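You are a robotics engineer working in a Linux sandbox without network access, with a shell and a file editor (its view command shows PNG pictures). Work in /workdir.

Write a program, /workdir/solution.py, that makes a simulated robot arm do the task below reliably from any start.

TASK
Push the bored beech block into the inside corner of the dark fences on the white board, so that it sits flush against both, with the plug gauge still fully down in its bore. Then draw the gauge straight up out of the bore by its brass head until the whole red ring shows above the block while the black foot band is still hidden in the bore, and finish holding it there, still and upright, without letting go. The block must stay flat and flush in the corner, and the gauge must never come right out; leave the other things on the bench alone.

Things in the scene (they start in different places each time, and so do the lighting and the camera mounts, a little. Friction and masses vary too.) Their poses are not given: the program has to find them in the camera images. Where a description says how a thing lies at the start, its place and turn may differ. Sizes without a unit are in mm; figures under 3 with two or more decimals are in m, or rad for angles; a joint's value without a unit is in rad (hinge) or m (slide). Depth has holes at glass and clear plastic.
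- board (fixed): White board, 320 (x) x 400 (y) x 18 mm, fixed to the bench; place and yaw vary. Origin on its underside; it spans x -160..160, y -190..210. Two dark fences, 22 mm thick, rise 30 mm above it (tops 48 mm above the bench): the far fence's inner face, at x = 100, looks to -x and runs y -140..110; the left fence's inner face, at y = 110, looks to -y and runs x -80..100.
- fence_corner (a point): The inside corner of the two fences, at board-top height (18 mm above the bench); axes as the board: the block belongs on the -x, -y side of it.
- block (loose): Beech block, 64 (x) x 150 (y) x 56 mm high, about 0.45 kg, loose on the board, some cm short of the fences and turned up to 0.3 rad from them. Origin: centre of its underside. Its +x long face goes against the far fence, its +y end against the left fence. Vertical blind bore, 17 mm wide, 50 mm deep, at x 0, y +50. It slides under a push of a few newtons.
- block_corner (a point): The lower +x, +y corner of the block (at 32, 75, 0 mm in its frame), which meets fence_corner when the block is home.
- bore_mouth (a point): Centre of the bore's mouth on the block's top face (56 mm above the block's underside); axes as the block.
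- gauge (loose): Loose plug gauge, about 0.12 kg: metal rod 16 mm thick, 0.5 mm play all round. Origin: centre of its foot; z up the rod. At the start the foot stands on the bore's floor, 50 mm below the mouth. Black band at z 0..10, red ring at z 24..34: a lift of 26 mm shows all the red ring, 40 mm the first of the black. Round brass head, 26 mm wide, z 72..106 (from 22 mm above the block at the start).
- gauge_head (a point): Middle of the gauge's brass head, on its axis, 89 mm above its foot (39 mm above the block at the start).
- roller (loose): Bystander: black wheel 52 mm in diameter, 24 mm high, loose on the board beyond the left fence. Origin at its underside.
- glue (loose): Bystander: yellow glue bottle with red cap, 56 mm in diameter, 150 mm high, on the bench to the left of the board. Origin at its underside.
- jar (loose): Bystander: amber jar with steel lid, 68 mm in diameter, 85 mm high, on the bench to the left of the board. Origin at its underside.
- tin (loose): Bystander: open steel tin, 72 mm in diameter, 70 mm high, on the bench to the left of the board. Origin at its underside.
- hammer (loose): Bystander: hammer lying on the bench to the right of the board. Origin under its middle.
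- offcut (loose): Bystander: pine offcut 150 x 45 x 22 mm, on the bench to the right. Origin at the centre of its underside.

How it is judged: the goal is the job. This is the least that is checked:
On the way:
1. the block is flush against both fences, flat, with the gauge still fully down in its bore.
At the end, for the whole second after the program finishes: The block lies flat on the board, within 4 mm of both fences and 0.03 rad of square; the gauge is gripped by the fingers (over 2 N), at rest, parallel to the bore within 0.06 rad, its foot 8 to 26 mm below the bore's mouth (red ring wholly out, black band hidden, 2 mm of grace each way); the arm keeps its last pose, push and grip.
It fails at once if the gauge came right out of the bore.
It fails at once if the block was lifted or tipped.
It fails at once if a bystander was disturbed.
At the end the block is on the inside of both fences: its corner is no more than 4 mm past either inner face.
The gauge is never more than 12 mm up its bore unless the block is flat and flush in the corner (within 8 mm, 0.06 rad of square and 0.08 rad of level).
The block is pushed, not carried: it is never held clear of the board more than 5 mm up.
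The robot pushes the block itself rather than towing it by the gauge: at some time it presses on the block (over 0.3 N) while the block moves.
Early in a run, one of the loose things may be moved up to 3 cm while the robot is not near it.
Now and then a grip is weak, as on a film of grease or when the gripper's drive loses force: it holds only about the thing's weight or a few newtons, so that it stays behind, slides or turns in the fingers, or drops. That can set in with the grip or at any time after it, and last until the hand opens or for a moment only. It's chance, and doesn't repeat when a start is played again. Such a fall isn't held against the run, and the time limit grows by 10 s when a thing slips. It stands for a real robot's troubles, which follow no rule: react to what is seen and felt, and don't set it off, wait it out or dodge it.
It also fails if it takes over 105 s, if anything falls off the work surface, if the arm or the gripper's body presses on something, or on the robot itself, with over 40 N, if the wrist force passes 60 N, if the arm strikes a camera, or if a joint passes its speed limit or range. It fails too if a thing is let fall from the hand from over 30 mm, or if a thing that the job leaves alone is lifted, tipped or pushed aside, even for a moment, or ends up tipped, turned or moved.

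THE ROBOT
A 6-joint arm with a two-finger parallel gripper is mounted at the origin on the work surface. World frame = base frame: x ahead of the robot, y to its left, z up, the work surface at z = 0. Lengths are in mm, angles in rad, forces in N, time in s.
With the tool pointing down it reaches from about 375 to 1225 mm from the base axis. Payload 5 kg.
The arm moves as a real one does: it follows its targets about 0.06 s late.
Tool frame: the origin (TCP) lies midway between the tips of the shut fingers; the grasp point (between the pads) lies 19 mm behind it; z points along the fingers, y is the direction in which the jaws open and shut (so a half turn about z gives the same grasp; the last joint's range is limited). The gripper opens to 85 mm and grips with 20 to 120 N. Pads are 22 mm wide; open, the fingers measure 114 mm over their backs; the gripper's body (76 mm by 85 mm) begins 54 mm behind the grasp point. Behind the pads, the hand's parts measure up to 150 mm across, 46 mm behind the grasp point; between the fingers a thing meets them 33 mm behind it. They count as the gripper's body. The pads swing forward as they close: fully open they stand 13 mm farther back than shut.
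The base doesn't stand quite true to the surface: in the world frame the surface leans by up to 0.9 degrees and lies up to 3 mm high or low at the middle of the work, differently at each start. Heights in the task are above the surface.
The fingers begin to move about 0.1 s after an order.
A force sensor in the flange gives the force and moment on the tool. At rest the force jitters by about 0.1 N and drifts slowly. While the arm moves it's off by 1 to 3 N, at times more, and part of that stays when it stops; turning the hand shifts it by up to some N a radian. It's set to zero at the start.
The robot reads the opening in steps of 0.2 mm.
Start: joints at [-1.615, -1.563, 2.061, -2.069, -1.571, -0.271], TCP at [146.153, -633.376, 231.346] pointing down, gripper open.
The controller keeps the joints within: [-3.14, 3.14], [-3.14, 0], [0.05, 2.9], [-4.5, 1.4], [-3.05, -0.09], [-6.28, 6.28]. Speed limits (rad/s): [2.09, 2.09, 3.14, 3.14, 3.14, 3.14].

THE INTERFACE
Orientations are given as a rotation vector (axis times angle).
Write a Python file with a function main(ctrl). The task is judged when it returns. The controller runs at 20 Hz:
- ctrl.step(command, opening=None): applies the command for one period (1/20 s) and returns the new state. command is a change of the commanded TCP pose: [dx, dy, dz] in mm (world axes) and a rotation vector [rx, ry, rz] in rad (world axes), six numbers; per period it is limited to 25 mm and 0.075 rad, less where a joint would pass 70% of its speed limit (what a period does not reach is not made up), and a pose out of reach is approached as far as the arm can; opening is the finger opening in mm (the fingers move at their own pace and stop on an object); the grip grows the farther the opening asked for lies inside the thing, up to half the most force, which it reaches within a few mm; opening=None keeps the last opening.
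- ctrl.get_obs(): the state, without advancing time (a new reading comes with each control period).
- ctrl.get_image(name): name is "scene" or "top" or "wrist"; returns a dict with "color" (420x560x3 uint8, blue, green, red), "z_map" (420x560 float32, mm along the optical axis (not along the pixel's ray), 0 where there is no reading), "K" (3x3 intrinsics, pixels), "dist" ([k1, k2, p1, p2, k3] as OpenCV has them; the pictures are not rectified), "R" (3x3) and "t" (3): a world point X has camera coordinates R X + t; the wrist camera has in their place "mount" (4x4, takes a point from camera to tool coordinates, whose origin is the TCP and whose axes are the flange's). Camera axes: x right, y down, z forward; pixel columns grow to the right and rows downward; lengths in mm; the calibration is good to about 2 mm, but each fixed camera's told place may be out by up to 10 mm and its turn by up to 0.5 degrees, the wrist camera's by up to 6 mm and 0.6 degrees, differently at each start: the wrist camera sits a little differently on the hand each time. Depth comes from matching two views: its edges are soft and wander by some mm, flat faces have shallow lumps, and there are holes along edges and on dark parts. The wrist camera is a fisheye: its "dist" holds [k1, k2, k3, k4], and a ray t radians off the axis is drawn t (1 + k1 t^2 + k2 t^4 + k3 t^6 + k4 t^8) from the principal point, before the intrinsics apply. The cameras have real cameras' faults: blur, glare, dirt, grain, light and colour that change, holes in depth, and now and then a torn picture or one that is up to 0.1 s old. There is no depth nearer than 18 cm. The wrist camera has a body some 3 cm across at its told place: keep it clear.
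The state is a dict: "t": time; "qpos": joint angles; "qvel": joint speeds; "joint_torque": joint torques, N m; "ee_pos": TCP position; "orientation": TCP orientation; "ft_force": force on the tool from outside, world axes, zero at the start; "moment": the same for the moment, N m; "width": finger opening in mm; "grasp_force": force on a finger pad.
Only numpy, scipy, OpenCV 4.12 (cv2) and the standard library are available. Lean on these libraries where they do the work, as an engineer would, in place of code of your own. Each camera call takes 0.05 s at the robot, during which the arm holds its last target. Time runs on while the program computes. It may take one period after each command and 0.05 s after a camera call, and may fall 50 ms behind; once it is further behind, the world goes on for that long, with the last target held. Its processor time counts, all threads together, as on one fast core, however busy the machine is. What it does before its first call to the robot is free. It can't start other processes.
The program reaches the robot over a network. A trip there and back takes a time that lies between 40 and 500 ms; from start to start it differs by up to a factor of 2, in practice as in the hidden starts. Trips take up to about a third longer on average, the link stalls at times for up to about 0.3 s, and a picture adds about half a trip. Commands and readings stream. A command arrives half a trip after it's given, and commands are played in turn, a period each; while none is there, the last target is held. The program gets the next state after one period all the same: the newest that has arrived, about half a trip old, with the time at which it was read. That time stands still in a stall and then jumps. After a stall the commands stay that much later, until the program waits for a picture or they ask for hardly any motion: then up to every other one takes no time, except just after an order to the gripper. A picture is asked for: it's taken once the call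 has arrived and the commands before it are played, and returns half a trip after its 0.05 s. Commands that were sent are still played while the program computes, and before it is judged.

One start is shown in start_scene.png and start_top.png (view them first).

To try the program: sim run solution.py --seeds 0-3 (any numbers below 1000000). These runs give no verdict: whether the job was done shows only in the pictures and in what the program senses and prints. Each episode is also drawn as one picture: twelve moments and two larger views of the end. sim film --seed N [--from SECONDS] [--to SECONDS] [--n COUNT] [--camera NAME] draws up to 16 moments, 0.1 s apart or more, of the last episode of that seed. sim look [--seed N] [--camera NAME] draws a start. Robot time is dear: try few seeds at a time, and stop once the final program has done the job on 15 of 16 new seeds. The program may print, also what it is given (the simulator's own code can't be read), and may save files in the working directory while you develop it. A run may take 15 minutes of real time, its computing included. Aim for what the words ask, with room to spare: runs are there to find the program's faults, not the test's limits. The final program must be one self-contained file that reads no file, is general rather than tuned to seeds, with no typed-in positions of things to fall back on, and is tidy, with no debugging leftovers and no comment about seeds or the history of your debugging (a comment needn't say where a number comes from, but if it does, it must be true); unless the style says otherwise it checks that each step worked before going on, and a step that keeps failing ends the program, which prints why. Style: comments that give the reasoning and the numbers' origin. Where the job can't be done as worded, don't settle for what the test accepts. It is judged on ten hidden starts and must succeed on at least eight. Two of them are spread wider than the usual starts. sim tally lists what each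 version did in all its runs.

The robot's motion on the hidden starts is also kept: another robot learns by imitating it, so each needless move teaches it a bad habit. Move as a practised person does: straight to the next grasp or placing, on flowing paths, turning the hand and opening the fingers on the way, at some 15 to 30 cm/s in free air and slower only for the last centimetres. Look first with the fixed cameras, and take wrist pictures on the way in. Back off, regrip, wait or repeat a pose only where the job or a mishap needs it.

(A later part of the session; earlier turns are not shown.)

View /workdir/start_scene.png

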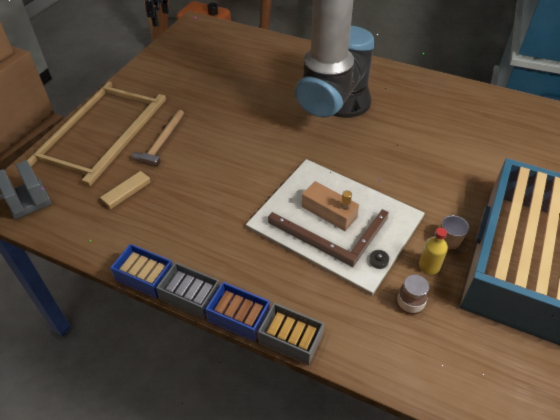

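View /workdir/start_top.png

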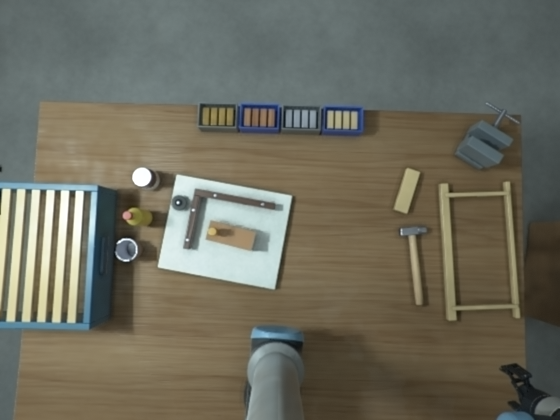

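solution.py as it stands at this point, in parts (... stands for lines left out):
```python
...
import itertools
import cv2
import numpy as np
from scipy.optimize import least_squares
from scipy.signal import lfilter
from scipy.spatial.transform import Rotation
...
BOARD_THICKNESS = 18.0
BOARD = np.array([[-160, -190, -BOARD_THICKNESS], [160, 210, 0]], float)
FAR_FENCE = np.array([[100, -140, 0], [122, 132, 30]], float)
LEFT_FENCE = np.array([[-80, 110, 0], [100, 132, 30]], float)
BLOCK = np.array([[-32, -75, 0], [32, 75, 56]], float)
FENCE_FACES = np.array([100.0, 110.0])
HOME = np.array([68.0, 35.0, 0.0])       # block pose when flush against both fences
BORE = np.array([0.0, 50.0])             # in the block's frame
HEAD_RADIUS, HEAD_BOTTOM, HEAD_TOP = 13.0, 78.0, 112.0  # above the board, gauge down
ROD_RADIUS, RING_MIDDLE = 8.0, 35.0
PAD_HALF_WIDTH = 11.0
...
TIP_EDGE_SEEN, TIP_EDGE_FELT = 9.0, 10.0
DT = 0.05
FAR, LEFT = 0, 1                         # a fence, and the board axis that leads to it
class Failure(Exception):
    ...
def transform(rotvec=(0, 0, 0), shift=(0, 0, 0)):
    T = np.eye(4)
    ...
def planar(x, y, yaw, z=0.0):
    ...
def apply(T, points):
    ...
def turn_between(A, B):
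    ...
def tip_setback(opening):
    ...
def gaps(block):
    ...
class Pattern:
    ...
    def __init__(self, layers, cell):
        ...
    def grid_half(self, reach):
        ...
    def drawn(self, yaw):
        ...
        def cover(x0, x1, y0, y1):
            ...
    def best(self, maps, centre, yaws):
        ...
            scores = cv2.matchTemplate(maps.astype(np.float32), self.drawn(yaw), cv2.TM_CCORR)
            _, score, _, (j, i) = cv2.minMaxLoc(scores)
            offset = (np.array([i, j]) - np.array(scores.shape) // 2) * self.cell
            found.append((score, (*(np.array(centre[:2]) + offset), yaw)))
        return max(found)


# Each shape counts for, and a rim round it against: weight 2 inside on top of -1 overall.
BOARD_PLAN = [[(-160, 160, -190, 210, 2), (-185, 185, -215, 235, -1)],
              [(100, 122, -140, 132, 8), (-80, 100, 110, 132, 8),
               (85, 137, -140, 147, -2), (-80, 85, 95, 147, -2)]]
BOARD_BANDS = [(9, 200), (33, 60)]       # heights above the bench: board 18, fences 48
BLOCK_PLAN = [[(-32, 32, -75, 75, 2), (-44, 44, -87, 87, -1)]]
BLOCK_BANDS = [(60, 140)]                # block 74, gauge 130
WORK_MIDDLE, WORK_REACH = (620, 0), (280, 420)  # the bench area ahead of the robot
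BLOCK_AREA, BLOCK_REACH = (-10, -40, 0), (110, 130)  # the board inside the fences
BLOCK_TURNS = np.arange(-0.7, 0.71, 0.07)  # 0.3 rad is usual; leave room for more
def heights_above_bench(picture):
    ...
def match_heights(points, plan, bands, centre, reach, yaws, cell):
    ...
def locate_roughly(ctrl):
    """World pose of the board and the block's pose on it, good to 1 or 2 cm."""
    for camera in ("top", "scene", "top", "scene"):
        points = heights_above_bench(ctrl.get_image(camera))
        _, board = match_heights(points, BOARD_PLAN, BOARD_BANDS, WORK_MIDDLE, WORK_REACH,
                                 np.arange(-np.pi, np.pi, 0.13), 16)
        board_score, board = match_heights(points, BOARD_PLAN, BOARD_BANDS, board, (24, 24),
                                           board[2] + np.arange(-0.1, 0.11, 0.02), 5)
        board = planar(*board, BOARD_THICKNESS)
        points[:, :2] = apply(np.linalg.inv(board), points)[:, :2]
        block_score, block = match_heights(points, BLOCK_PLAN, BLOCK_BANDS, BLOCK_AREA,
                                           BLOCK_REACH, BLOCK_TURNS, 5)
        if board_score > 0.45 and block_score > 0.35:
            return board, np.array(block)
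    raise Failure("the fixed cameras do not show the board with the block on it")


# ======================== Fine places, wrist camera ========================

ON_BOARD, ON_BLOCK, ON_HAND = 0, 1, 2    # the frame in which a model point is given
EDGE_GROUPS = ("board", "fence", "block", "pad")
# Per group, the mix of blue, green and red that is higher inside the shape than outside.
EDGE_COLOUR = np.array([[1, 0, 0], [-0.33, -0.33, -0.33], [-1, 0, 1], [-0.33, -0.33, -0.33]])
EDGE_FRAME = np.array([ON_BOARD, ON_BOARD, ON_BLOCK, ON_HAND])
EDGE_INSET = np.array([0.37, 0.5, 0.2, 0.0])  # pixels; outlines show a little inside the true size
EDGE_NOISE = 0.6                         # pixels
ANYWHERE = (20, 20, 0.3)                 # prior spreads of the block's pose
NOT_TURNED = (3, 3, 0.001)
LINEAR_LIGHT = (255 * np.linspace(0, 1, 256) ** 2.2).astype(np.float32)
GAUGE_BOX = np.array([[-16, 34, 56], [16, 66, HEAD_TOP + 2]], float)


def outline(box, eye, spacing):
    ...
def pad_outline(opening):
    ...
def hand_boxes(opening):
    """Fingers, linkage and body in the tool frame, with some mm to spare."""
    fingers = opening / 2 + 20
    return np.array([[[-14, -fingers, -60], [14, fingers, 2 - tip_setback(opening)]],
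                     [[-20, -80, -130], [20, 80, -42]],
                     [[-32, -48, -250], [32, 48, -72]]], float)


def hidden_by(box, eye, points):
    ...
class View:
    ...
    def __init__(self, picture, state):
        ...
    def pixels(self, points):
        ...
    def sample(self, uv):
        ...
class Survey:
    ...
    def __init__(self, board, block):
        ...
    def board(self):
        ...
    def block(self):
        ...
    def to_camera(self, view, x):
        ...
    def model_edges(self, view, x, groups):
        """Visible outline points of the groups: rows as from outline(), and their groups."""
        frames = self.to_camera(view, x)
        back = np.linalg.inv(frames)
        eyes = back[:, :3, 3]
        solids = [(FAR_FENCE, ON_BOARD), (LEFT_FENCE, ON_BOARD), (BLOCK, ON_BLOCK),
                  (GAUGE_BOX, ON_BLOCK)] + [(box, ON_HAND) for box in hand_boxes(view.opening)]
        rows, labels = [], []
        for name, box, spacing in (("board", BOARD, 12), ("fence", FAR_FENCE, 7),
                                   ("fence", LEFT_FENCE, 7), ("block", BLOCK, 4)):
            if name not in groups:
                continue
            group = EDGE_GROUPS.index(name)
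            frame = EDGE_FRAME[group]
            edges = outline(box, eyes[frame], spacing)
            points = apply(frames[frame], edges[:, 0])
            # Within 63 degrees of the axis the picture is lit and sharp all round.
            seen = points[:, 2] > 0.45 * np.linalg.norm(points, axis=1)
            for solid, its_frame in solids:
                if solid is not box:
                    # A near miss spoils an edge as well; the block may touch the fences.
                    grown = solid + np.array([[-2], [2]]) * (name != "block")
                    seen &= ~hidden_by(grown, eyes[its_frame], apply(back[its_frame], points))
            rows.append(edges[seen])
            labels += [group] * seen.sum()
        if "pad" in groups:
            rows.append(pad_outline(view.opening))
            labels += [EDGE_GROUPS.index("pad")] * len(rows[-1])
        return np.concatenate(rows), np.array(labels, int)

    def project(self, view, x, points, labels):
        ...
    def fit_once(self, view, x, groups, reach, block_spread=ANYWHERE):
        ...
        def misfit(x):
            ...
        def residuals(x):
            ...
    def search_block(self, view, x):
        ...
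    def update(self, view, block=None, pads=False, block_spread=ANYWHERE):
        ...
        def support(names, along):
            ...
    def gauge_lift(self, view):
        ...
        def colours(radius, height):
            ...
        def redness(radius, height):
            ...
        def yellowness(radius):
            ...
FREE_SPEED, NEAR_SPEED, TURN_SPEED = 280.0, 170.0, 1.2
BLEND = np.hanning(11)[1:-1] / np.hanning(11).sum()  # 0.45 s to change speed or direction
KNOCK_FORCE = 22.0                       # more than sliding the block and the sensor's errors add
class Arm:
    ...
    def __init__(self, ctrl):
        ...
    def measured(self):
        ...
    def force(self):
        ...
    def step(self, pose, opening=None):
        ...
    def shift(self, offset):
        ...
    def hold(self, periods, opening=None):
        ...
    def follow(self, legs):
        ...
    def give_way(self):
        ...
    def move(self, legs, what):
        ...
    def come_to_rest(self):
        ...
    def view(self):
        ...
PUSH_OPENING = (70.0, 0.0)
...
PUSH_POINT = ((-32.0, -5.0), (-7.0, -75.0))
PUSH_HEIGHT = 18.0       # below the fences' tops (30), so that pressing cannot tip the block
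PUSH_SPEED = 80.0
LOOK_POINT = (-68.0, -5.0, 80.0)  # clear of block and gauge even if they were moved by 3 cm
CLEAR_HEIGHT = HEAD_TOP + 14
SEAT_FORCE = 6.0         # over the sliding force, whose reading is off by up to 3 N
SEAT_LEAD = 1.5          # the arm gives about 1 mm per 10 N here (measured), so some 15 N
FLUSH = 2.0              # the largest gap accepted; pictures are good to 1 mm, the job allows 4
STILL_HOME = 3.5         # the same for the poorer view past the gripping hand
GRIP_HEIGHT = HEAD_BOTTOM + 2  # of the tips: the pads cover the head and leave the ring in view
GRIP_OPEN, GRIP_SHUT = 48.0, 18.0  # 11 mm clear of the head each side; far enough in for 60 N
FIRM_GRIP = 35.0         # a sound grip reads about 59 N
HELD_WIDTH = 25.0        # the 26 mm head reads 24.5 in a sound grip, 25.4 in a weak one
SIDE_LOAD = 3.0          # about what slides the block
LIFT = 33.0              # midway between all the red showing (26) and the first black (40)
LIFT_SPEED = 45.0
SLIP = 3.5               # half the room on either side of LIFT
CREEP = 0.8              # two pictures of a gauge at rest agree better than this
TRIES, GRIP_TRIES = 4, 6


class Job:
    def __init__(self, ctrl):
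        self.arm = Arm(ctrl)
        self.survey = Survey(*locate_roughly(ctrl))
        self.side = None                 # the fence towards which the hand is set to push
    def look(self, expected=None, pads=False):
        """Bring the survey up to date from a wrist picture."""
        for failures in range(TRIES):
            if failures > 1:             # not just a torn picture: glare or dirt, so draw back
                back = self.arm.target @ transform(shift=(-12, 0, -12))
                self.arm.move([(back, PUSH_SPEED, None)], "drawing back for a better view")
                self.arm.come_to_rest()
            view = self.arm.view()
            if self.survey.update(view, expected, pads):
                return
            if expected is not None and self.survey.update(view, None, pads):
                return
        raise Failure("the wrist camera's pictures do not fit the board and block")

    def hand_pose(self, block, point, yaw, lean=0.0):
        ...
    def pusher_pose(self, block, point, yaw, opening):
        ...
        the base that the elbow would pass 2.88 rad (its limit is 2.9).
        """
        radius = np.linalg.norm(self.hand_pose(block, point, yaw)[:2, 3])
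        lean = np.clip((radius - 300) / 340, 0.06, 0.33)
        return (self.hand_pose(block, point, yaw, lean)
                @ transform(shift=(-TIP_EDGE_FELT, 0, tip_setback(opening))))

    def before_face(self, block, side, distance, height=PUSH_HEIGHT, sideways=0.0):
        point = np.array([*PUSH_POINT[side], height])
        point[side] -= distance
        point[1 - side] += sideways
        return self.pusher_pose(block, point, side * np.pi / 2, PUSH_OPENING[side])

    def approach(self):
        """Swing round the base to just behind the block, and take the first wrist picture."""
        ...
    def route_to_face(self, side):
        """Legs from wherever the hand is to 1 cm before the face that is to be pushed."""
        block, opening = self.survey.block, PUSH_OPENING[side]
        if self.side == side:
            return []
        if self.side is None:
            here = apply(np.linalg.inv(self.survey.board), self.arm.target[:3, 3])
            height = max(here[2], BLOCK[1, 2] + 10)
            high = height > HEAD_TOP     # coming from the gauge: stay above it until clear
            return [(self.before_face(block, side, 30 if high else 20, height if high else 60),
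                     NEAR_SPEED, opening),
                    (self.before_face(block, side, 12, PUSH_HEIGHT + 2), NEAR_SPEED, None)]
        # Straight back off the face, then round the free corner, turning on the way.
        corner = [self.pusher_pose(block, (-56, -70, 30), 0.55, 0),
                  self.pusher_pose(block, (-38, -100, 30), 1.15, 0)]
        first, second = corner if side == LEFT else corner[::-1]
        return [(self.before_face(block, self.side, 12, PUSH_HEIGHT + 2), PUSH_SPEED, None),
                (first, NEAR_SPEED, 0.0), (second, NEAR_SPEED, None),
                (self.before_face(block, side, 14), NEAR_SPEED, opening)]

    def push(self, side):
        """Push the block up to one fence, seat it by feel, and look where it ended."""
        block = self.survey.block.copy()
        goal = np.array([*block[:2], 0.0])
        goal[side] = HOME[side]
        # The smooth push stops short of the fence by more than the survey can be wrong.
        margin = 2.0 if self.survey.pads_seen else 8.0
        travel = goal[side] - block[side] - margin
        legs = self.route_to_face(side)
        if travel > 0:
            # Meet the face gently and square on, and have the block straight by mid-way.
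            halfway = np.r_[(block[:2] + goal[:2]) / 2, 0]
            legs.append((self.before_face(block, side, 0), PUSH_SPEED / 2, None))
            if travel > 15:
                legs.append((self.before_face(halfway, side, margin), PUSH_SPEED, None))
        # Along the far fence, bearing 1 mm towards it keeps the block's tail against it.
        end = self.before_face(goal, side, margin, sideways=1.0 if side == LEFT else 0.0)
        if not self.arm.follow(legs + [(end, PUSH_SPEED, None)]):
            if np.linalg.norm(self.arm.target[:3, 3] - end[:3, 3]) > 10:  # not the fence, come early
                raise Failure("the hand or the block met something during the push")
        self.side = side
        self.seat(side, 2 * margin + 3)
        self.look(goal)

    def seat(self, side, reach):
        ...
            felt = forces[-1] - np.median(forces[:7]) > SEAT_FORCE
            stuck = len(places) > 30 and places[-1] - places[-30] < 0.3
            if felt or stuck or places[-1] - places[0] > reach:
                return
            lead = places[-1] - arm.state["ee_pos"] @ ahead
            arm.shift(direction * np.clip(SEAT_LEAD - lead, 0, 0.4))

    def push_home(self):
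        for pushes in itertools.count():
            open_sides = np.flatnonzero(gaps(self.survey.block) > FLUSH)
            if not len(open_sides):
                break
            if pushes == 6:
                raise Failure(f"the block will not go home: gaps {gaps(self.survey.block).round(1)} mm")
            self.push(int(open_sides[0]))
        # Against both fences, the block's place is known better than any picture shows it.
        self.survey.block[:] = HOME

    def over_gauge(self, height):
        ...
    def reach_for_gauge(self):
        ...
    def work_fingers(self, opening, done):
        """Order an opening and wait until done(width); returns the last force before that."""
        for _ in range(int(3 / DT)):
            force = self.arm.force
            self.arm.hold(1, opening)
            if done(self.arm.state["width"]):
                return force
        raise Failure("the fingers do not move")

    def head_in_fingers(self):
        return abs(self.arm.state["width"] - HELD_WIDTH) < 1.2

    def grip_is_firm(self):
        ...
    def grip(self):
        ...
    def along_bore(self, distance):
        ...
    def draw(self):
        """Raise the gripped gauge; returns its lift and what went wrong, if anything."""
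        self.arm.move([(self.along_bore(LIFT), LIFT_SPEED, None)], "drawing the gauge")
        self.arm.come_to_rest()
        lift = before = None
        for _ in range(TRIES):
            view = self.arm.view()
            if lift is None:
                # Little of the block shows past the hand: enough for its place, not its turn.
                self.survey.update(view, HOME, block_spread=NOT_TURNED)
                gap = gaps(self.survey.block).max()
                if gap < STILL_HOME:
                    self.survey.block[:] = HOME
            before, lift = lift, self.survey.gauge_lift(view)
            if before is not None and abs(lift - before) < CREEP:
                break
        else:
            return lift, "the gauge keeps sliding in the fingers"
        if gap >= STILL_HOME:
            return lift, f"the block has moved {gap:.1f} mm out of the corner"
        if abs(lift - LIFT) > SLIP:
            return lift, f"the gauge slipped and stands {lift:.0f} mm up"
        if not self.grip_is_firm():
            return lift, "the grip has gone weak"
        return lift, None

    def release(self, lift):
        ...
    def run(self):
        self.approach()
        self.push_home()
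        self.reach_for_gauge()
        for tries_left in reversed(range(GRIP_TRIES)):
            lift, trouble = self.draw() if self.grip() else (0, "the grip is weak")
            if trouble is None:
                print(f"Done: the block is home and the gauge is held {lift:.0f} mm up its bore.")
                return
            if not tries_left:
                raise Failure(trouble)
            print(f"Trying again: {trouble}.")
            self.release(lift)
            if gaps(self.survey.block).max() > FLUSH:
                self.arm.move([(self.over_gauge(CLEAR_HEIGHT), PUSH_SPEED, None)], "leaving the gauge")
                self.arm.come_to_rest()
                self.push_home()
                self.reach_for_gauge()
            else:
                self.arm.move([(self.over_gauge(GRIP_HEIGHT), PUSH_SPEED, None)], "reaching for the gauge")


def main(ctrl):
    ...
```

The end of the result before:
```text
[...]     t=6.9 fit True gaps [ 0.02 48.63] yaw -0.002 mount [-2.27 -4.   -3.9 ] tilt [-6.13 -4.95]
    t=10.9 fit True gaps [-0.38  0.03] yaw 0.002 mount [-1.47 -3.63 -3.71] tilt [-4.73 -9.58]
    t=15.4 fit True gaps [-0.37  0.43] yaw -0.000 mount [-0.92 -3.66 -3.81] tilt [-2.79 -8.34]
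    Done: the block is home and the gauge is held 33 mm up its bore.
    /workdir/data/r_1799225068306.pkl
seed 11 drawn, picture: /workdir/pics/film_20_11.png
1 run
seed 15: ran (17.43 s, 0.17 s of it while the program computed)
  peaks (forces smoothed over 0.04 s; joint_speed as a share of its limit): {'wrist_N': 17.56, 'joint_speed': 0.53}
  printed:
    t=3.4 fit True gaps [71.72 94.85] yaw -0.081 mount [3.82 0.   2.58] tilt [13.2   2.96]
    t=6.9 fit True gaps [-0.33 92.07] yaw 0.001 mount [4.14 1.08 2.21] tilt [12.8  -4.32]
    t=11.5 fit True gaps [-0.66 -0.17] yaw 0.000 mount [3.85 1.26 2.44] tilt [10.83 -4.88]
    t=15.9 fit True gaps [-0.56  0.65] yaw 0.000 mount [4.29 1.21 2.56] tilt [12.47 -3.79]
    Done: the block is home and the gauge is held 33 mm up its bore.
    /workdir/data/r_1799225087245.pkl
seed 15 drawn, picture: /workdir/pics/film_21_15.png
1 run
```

```bash
cd /workdir; cat solution.py - dev/rec_tail.py > dev/slip.py <<'E'

_n={'draw':0}
_draw=Job.draw
def _d(self):
    _n['draw']+=1; when={1:8,2:3,3:17}.get(_n['draw']); st=self.arm.step; c=[0]
    def step(pose,opening=None):
        c[0]+=1
        if when and c[0]==when: opening=27.0
        if when and c[0]==when+4: opening=GRIP_SHUT
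        st(pose,opening)
    self.arm.step=step
    out=_draw(self); self.arm.step=st; print('drawn',out,self.arm.state['width'],self.arm.state['grasp_force']); return out
Job.draw=_d
E
sim run dev/slip.py --seeds 16; sed -n 318,560p solution.py
```

```text
seed 16: ran (29.51 s, 0.16 s of it while the program computed)
  peaks (forces smoothed over 0.04 s; joint_speed as a share of its limit): {'wrist_N': 17.4, 'joint_speed': 0.52}
  printed:
    t=3.6 fit True gaps [ 79.18 106.96] yaw 0.203 mount [ 0.26 -3.94  1.12] tilt [-8.95  0.83]
    t=6.8 fit True gaps [-0.24 98.78] yaw -0.001 mount [ 0.59 -3.11  0.78] tilt [-6.97 -2.85]
    t=11.7 fit True gaps [-0.78  0.2 ] yaw -0.001 mount [ 0.64 -3.    1.24] tilt [-6.83 -1.99]
    t=16.3 fit True gaps [-0.99  0.15] yaw 0.000 mount [ 1.07 -3.    1.34] tilt [-5.45 -1.02]
    drawn (np.float64(11.800000000000015), 'the gauge slipped and stands 12 mm up') 23.220000000000002 59.239032729528844
    Trying again: the gauge slipped and stands 12 mm up.
    t=19.9 fit True gaps [-0.63  0.04] yaw 0.000 mount [ 1.2  -2.99  1.41] tilt [-4.96 -0.63]
    drawn (np.float64(26.206450827142753), 'the gauge slipped and stands 26 mm up') 23.94 58.861477500759065
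    Trying again: the gauge slipped and stands 26 mm up.
    t=24.1 fit True gaps [-0.59  0.41] yaw -0.000 mount [ 1.26 -2.98  1.47] tilt [-4.64 -0.4 ]
    drawn (np.float64(-2.799999999999999), 'the gauge slipped and stands -3 mm up') 18.000000000000004 0.0
    Trying again: the gauge slipped and stands -3 mm up.
    t=27.8 fit True gaps [-0.49  0.13] yaw 0.000 mount [ 1.32 -2.97  1.52] tilt [-4.39 -0.24]
    drawn (np.float64(33.93530833315223), None) 24.3 58.83588750846684
    Done: the block is home and the gauge is held 34 mm up its bore.
    /workdir/data/r_1799225148536.pkl
seed 16 drawn, picture: /workdir/pics/film_22_16.png
1 run
                if solid is not box:
                    # A near miss spoils an edge as well; the block may touch the fences.
                    grown = solid + np.array([[-2], [2]]) * (name != "block")
                    seen &= ~hidden_by(grown, eyes[its_frame], apply(back[its_frame], points))
            rows.append(edges[seen])
            labels += [group] * seen.sum()
        if "pad" in groups:
            rows.append(pad_outline(view.opening))
            labels += [EDGE_GROUPS.index("pad")] * len(rows[-1])
        return np.concatenate(rows), np.array(labels, int)

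    def project(self, view, x, points, labels):
        frames = self.to_camera(view, x)[EDGE_FRAME[labels]]
        return view.pixels(np.einsum("nij,nj->ni", frames[:, :3, :3], points) + frames[:, :3, 3])

    def fit_once(self, view, x, groups, reach, block_spread=ANYWHERE):
        """Seek each outline point's edge within reach pixels, and fit the unknowns to them."""
        rows, labels = self.model_edges(view, x, groups)
        points = rows[:, 0]
        uv = self.project(view, x, points, labels)
        tangent, inward = (self.project(view, x, points + rows[:, k], labels) - uv for k in (1, 2))
        normal = tangent[:, ::-1] * (1, -1) / np.linalg.norm(tangent, axis=1, keepdims=True)
        normal *= np.sign((normal * inward).sum(axis=1, keepdims=True))

        steps = np.arange(-reach - 1, reach + 1.1, 0.5)
        colours = view.sample(uv[:, None] + steps[:, None] * normal[:, None])
        profile = np.einsum("nsc,nc->ns", colours, EDGE_COLOUR[labels])
        slope = profile[:, 2:] - profile[:, :-2]
        peak = slope[:, 1:-1].argmax(axis=1) + 1
        before, top, after = (slope[np.arange(len(peak)), peak + k] for k in (-1, 0, 1))
        found = (top > 1.5) & (top >= before) & (top >= after)  # a true peak, above the grain
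        offset = steps[peak + 1] + 0.25 * (after - before) / np.maximum(2 * top - before - after, 1e-3)
        target = uv + (offset - EDGE_INSET[labels])[:, None] * normal

        def misfit(x):
            return ((self.project(view, x, points, labels) - target) * normal).sum(axis=1)

        # Cauchy's loss on the edges alone, its scale shrinking with the search.
        scale, start = max(reach / 5, 0.5), x[12:].copy()

        def residuals(x):
            r = misfit(x) * found / scale
            return np.r_[np.sign(r) * np.sqrt(np.log1p(r * r)) * scale / EDGE_NOISE,
                         self.root_information @ (x[:12] - self.x[:12]),
                         (x[12:] - start) / block_spread]

        fit = least_squares(residuals, x, x_scale="jac", max_nfev=4)
        agrees = found & (np.abs(misfit(fit.x)) < 1.2)
        return fit, rows, labels, agrees

    def search_block(self, view, x):
        """Find the block anywhere inside the fences, as the red-brown patch on the board."""
        pattern = Pattern(BLOCK_PLAN, 3)
        nx, ny = pattern.grid_half(BLOCK_REACH)
        grid = np.mgrid[-nx:nx + 1, -ny:ny + 1, 0:1][..., 0].transpose(1, 2, 0) * pattern.cell
        grid = grid + np.add(BLOCK_AREA, (0, 0, BLOCK[1, 2]))
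        frame = self.to_camera(view, x)[ON_BOARD]
        eye = np.linalg.inv(frame)[:3, 3]
        points = apply(frame, grid)
        colours = view.sample(view.pixels(points))
        # The bench is the same colour, so only what is seen against the board counts.
        behind = eye + (grid - eye) * eye[2] / (eye[2] - BLOCK[1, 2])
        usable = ((behind > BOARD[0]) & (behind < BOARD[1]))[..., :2].all(axis=-1) & (points[..., 2] > 0)
        if not usable.any():
            return x[12:]
        warmth = colours[..., 2] - colours[..., 0]
        cold, warm = np.percentile(warmth[usable], (30, 95))
        beech = np.clip((warmth - cold) / max(warm - cold, 1) * 4 - 2, -1, 1) * usable
        return pattern.best(beech, BLOCK_AREA, BLOCK_TURNS)[1]

    def update(self, view, block=None, pads=False, block_spread=ANYWHERE):
        """Fit a picture; block is the expected pose, if any.  False if it does not fit."""
        x = self.x.copy()
        groups = ["board", "fence"] + ["pad"] * pads
        if block is None:
            # The rough pose can be 25 pixels out, and the block may have been moved.
            for reach in (24, 10, 4):
                x = self.fit_once(view, x, groups if reach < 20 else groups[:2], reach)[0].x
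            block = self.search_block(view, x)
        x[12:] = block
        for reach in (10, 4, 2):
            fit, rows, labels, agrees = self.fit_once(view, x, groups + ["block"], reach, block_spread)
            x = fit.x

        def support(names, along):
            chosen = np.isin(labels, [EDGE_GROUPS.index(n) for n in names]) & (rows[:, 1, along] != 0)
            return agrees[chosen].mean() if chosen.sum() >= 4 else np.nan

        # Edges in both directions must agree, or a shape could have slid along itself.
        shares = [support(names, along) for names in (["board", "fence"], ["block"]) for along in (0, 1)]
        if np.isnan(shares).sum() > 1 or np.nanmin(shares) < 0.4:
            return False
        self.x = x
        covariance = np.linalg.inv(fit.jac.T @ fit.jac)[:12, :12]
        self.root_information = np.linalg.cholesky(np.linalg.inv(covariance)).T
        self.pads_seen |= pads and support(["pad"], 0) > 0.5 and support(["pad"], 1) > 0.5
        return True

    def gauge_lift(self, view):
        """How far the gauge stands up its bore, from its red ring or else its brass head."""
        frame = self.to_camera(view, self.x)[ON_BLOCK]
        towards = np.linalg.inv(frame)[:2, 3] - BORE
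        angles = np.arctan2(towards[1], towards[0]) + np.linspace(-0.7, 0.7, 15)
        near = np.c_[np.cos(angles), np.sin(angles)]
        lifts = np.arange(-4, 42, 0.2)

        def colours(radius, height):
            """Along an arc round the bore, at every lift; a negative radius is the far side."""
            arc = np.c_[BORE + radius * near, np.full(len(near), height)]
            return view.sample(view.pixels(apply(frame, arc + lifts[:, None, None] * (0, 0, 1))))

        def redness(radius, height):
            return (colours(radius, height) @ (0, -1, 1)).mean(axis=1)

        def yellowness(radius):
            top = colours(radius, HEAD_TOP)  # beech, steel and the black hand give about 0
            return (top @ (-0.6, 1, -0.4) / (top.sum(axis=-1) + 10)).mean(axis=1)

        # Once it is out, the ring is redder than the bare rod just above and below it.
        # Measured against the beech beside the bore, that holds in shade and under glare.
        above, middle, below = (redness(ROD_RADIUS, RING_MIDDLE + z) for z in (8, 0, -8))
        ring = (middle - np.maximum(above, below)) * (lifts > 21)
        beech = redness(18, BLOCK[1, 2])[np.abs(lifts).argmin()]
        if ring.max() > 0.4 * max(beech, 2):  # usually over 1 with the ring out, 0.1 at most without
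            return np.average(lifts, weights=np.maximum(ring - 0.6 * ring.max(), 0))
        # Otherwise go by the head's flat top, which is plainly yellow (its sides mirror
        # the beech), and by its far rim, which is eased by about 1 mm.
        disc = np.mean([yellowness(r) for r in (-9, -5, 0, 5, 9)], axis=0)
        rim = yellowness(2 - HEAD_RADIUS) - yellowness(-HEAD_RADIUS)
        return lifts[(disc + rim).argmax()]


# ================================ Motion ================================

FREE_SPEED, NEAR_SPEED, TURN_SPEED = 280.0, 170.0, 1.2
BLEND = np.hanning(11)[1:-1] / np.hanning(11).sum()  # 0.45 s to change speed or direction
KNOCK_FORCE = 22.0                       # more than sliding the block and the sensor's errors add


class Arm:
    """Keeps the commanded pose and streams smooth paths to the controller."""

    def __init__(self, ctrl):
        self.ctrl = ctrl
        self.state = ctrl.get_obs()
        self.target = self.measured

    @property
    def measured(self):
        return transform(self.state["orientation"], self.state["ee_pos"])

    @property
    def force(self):
        return np.array(self.state["ft_force"])

    def step(self, pose, opening=None):
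        command = np.r_[pose[:3, 3] - self.target[:3, 3], turn_between(self.target, pose)]
        self.state = self.ctrl.step(command, opening)
        self.target = pose

    def shift(self, offset):
        self.step(transform(shift=offset) @ self.target)

    def hold(self, periods, opening=None):
        for _ in range(periods):
            self.step(self.target, opening)

    def follow(self, legs):
        """Flow through legs of (pose, speed, opening), rounding the corners between them.

        Straight legs at even speed, smoothed in time, make a path without jerks.  An
        opening is ordered as its leg begins.  Returns False if an unexpected force cut
        the path short; the hand has then gone back to where it felt it.
        """
        start = previous = self.target
        times, knots, orders = [0.0], [np.r_[start[:3, 3], 0, 0, 0]], {}
        for pose, speed, opening in legs:
            if opening is not None:
                orders[int(times[-1] / DT) + len(BLEND) // 2 * (len(times) > 1)] = opening
            times.append(times[-1] + max(np.linalg.norm(pose[:3, 3] - previous[:3, 3]) / speed,
                                         np.linalg.norm(turn_between(previous, pose)) / TURN_SPEED, 1e-3))
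            knots.append(np.r_[pose[:3, 3], turn_between(start, pose)])
            previous = pose
        clock = np.arange(1, int(times[-1] / DT) + len(BLEND) + 1) * DT
        path = np.array([np.interp(clock, times, k) for k in np.transpose(knots)]).T
        path = knots[0] + lfilter(BLEND, 1, path - knots[0], axis=0)
        limit = np.linalg.norm(self.force) + KNOCK_FORCE
        for i, point in enumerate(path):
            pose = transform(point[3:]) @ start
            pose[:3, 3] = point[:3]
            self.step(pose, orders.get(i))
            if np.linalg.norm(self.force) > limit:
                self.give_way()
                return False
        return True

    def give_way(self):
        felt = self.measured
        for _ in range(4):
            pose = transform(turn_between(self.target, felt) / 2) @ self.target
            pose[:3, 3] = felt[:3, 3] + (self.target[:3, 3] - felt[:3, 3]) / 4
            self.step(pose)

    def move(self, legs, what):
        if not self.follow(legs):
            raise Failure(f"the hand met something while {what}")

    def come_to_rest(self):
        self.hold(3)                     # the arm runs 0.06 s late, a picture up to 0.1 s

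    def view(self):
        picture = self.ctrl.get_image("wrist")
        self.state = self.ctrl.get_obs()
        for _ in range(20):              # a reading from while the arm still moved is stale
            if np.abs(self.state["qvel"]).max() < 0.03:
                break
            self.hold(1)
        return View(picture, self.state)


# ================================ The job ================================

# Two fingers 70 mm apart steer the long face; shut, they fit beside the fence for the end.
PUSH_OPENING = (70.0, 0.0)
# Where the tips meet the block, in its frame.  On the long face, a little away from the
# gauge; on the end, off centre so that the block's nose is turned into the far fence.
PUSH_POINT = ((-32.0, -5.0), (-7.0, -75.0))
PUSH_HEIGHT = 18.0       # below the fences' tops (30), so that pressing cannot tip the block
PUSH_SPEED = 80.0
LOOK_POINT = (-68.0, -5.0, 80.0)  # clear of block and gauge even if they were moved by 3 cm
CLEAR_HEIGHT = HEAD_TOP + 14
SEAT_FORCE = 6.0         # over the sliding force, whose reading is off by up to 3 N
SEAT_LEAD = 1.5          # the arm gives about 1 mm per 10 N here (measured), so some 15 N
FLUSH = 2.0              # the largest gap accepted; pictures are good to 1 mm, the job allows 4
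STILL_HOME = 3.5         # the same for the poorer view past the gripping hand

GRIP_HEIGHT = HEAD_BOTTOM + 2  # of the tips: the pads cover the head and leave the ring in view
GRIP_OPEN, GRIP_SHUT = 48.0, 18.0  # 11 mm clear of the head each side; far enough in for 60 N
FIRM_GRIP = 35.0         # a sound grip reads about 59 N
HELD_WIDTH = 25.0        # the 26 mm head reads 24.5 in a sound grip, 25.4 in a weak one
SIDE_LOAD = 3.0          # about what slides the block
LIFT = 33.0              # midway between all the red showing (26) and the first black (40)
LIFT_SPEED = 45.0
```

```bash
cd /workdir; python3 - <<'E'
s=open('solution.py').read()
def rep(a,b):
    global s
    assert s.count(a)==1,(s.count(a),a)
    s=s.replace(a,b)
rep("HELD_WIDTH = 25.0        # the 26 mm head reads 24.5 in a sound grip, 25.4 in a weak one",
    "HELD_WIDTHS = (22.0, 26.5)  # the head reads 24.5; 25.4 in a weak grip, 23 near the tips")
rep('''return abs(self.arm.state["width"] - HELD_WIDTH) < 1.2''','''return HELD_WIDTHS[0] < self.arm.state["width"] < HELD_WIDTHS[1]''')
rep('''"""Fingers, linkage and body in the tool frame, with some mm to spare."""''','''"""Rough boxes, in the tool frame, for what the fingers, linkage and body hide."""''')
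rep("# Each shape counts for, and a rim round it against: weight 2 inside on top of -1 overall.",
    "# Rectangles are (x0, x1, y0, y1, weight) and add up, so that a shape counts for a match and\n"
    "# a rim round it against.  The thin fences weigh more: they tell which way the board faces.")
rep('''        if board_score > 0.45 and block_score > 0.35:
''','''        # True matches score about 0.9 from the top and 0.5 to 0.7 from the slanting camera.
        if board_score > 0.45 and block_score > 0.35:
''')
rep('''        _, board = match_heights(points, BOARD_PLAN''','''        # Coarsely over the whole bench and every turn, then finely round the best match.
        _, board = match_heights(points, BOARD_PLAN''')
rep("EDGE_INSET = np.array([0.37, 0.5, 0.2, 0.0])  # pixels; outlines show a little inside the true size\nEDGE_NOISE = 0.6                         # pixels\n",
    "# Outlines show a little inside the true size, in pixels.  The board's and the fences' figures\n"
    "# come from joint fits to many pictures; the block's is an estimate.\n"
    "EDGE_INSET = np.array([0.37, 0.5, 0.2, 0.0])\n"
    "EDGE_NOISE = 0.6                         # pixels; twice the scatter, as neighbours err together\n")
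rep("# Within 63 degrees of the axis the picture is lit and sharp all round.","# Beyond 63 degrees from the axis an edge may lie off the picture or in its dark rim.")
rep('''        steps = np.arange(-reach - 1''','''        # The edge is the steepest rise along the normal, refined by a parabola.
        steps = np.arange(-reach - 1''')
rep('''            # The rough pose can be 25 pixels out, and the block may have been moved.
''','''            # The rough pose can be some 20 pixels out, and the block may have been moved.
            # The pads are never that far out, so they wait for the narrower searches.
''')
rep('''        # Edges in both directions must agree, or a shape could have slid along itself.
''','''        # Edges in both directions must agree, or a shape could have slid along itself.
        # In a true fit 70 to 100% of them do.  One direction may be out of sight.
''')
rep("FREE_SPEED, NEAR_SPEED, TURN_SPEED = 280.0, 170.0, 1.2\n",
    "FREE_SPEED, NEAR_SPEED = 280.0, 170.0    # over the open bench, and round the block\n"
    "TURN_SPEED = 1.2                         # the controller allows 1.5 rad/s\n")
rep('''    def give_way(self):
''','''    def give_way(self):
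        """Bring the target back to where the hand was last reported."""
''')
rep('''    def view(self):
''','''    def view(self):
        """A wrist picture, taken with the hand at rest."""
''')
rep("PUSH_SPEED = 80.0\n","PUSH_SPEED = 80.0        # slow enough for the block to stop when the fingers do\n")
rep("CLEAR_HEIGHT = HEAD_TOP + 14\n","CLEAR_HEIGHT = HEAD_TOP + 14  # of the tips, passing over the gauge\n")
rep("LIFT_SPEED = 45.0\n","LIFT_SPEED = 45.0        # gentle, for a rod with 0.5 mm of play\n")
rep("TRIES, GRIP_TRIES = 4, 6\n","PICTURE_TRIES, PUSH_TRIES, GRIP_TRIES = 4, 6, 6  # a push or a grip takes about 5 s of the 105\n")
s=s.replace("range(TRIES)","range(PICTURE_TRIES)")
rep("if pushes == 6:","if pushes == PUSH_TRIES:")
rep('''        # The smooth push stops short of the fence by more than the survey can be wrong.
''','''        # The smooth push stops short of the fence by more than the survey can be wrong:
        # within 1 mm against touch once the pads are seen, else the mount's 6 mm on top.
''')
rep('''            here = apply(np.linalg.inv(self.survey.board), self.arm.target[:3, 3])
            height = max(here[2], BLOCK[1, 2] + 10)
            high = height > HEAD_TOP     # coming from the gauge: stay above it until clear
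            return [(self.before_face(block, side, 30 if high else 20, height if high else 60),
                     NEAR_SPEED, opening),
''','''            # Stay above the block, or the gauge if coming from there, until behind the face.
            height = apply(np.linalg.inv(self.survey.board), self.arm.target[:3, 3])[2]
            distance, height = (30, height) if height > HEAD_TOP else (20, BLOCK[1, 2] + 4)
            return [(self.before_face(block, side, distance, height), NEAR_SPEED, opening),
''')
rep('''        # Straight back off the face, then round the free corner, turning on the way.
''','''        # Straight back off the face, then round the free corner (-32, -75) some 25 mm out,
        # a little raised, shutting the fingers and turning on the way.
''')
rep('''    def before_face(self, block, side, distance, height=PUSH_HEIGHT, sideways=0.0):
''','''    def before_face(self, block, side, distance, height=PUSH_HEIGHT, sideways=0.0):
        """The pushing pose for a fence, a distance short of the block's face."""
''')
rep('''    def push_home(self):
''','''    def push_home(self):
        """Push until a picture shows no gap; the far fence first, as it squares the block."""
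''')
rep('''"""Order an opening and wait until done(width); returns the last force before that."""''',
    '''"""Order an opening and wait until done(width); returns the wrist force just before."""''')
rep('''        lift = before = None
''','''        lift = None
        # Look until two pictures running agree: a weak grip may be letting it creep.
''')
rep('''            print(f"Trying again: {trouble}.")
''','''            # A fresh grip is surer than lifting farther with one that has slipped.
            print(f"Trying again: {trouble}.")
''')
open('solution.py','w').write(s)
E
awk 'length>105{print FILENAME": "FNR": "length}' solution.py; python3 -m pyflakes solution.py 2>/dev/null; sim run solution.py --seeds 100-107
```

```text
solution.py: 507: 106
solution.py: 804: 107
solution.py: 827: 107
seed 100: ran (17.35 s, 0.18 s of it while the program computed)
  peaks (forces smoothed over 0.04 s; joint_speed as a share of its limit): {'wrist_N': 19.38, 'joint_speed': 0.57}
  printed:
    Done: the block is home and the gauge is held 33 mm up its bore.
seed 101: ran (17.32 s, 0.17 s of it while the program computed)
  peaks (forces smoothed over 0.04 s; joint_speed as a share of its limit): {'wrist_N': 16.29, 'joint_speed': 0.51}
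  printed:
    Done: the block is home and the gauge is held 34 mm up its bore.
seed 102: ran (17.57 s, 0.19 s of it while the program computed)
  peaks (forces smoothed over 0.04 s; joint_speed as a share of its limit): {'wrist_N': 17.48, 'joint_speed': 0.55}
  printed:
    Done: the block is home and the gauge is held 34 mm up its bore.
seed 103: ran (16.96 s, 0.18 s of it while the program computed)
  peaks (forces smoothed over 0.04 s; joint_speed as a share of its limit): {'wrist_N': 20.66, 'joint_speed': 0.47}
  printed:
    Done: the block is home and the gauge is held 33 mm up its bore.
seed 104: ran (18.02 s, 0.16 s of it while the program computed)
  peaks (forces smoothed over 0.04 s; joint_speed as a share of its limit): {'wrist_N': 18.27, 'joint_speed': 0.55}
  printed:
    Done: the block is home and the gauge is held 34 mm up its bore.
seed 105: ran (16.93 s, 0.19 s of it while the program computed)
  peaks (forces smoothed over 0.04 s; joint_speed as a share of its limit): {'wrist_N': 16.57, 'joint_speed': 0.53}
  printed:
    Done: the block is home and the gauge is held 34 mm up its bore.
seed 106: ran (17.32 s, 0.17 s of it while the program computed)
  peaks (forces smoothed over 0.04 s; joint_speed as a share of its limit): {'wrist_N': 16.93, 'joint_speed': 0.51}
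  printed:
    Done: the block is home and the gauge is held 33 mm up its bore.
seed 107: ran (17.56 s, 0.17 s of it while the program computed)
  peaks (forces smoothed over 0.04 s; joint_speed as a share of its limit): {'wrist_N': 17.08, 'joint_speed': 0.53}
  printed:
    Done: the block is home and the gauge is held 34 mm up its bore.
seed 100 drawn, picture: /workdir/pics/film_30_100.png
seed 101 drawn, picture: /workdir/pics/film_30_101.png
seed 102 drawn, picture: /workdir/pics/film_30_102.png
seed 103 drawn, picture: /workdir/pics/film_30_103.png
seed 104 drawn, picture: /workdir/pics/film_30_104.png
seed 105 drawn, picture: /workdir/pics/film_30_105.png
seed 106 drawn, picture: /workdir/pics/film_30_106.png
seed 107 drawn, picture: /workdir/pics/film_30_107.png
8 run
```

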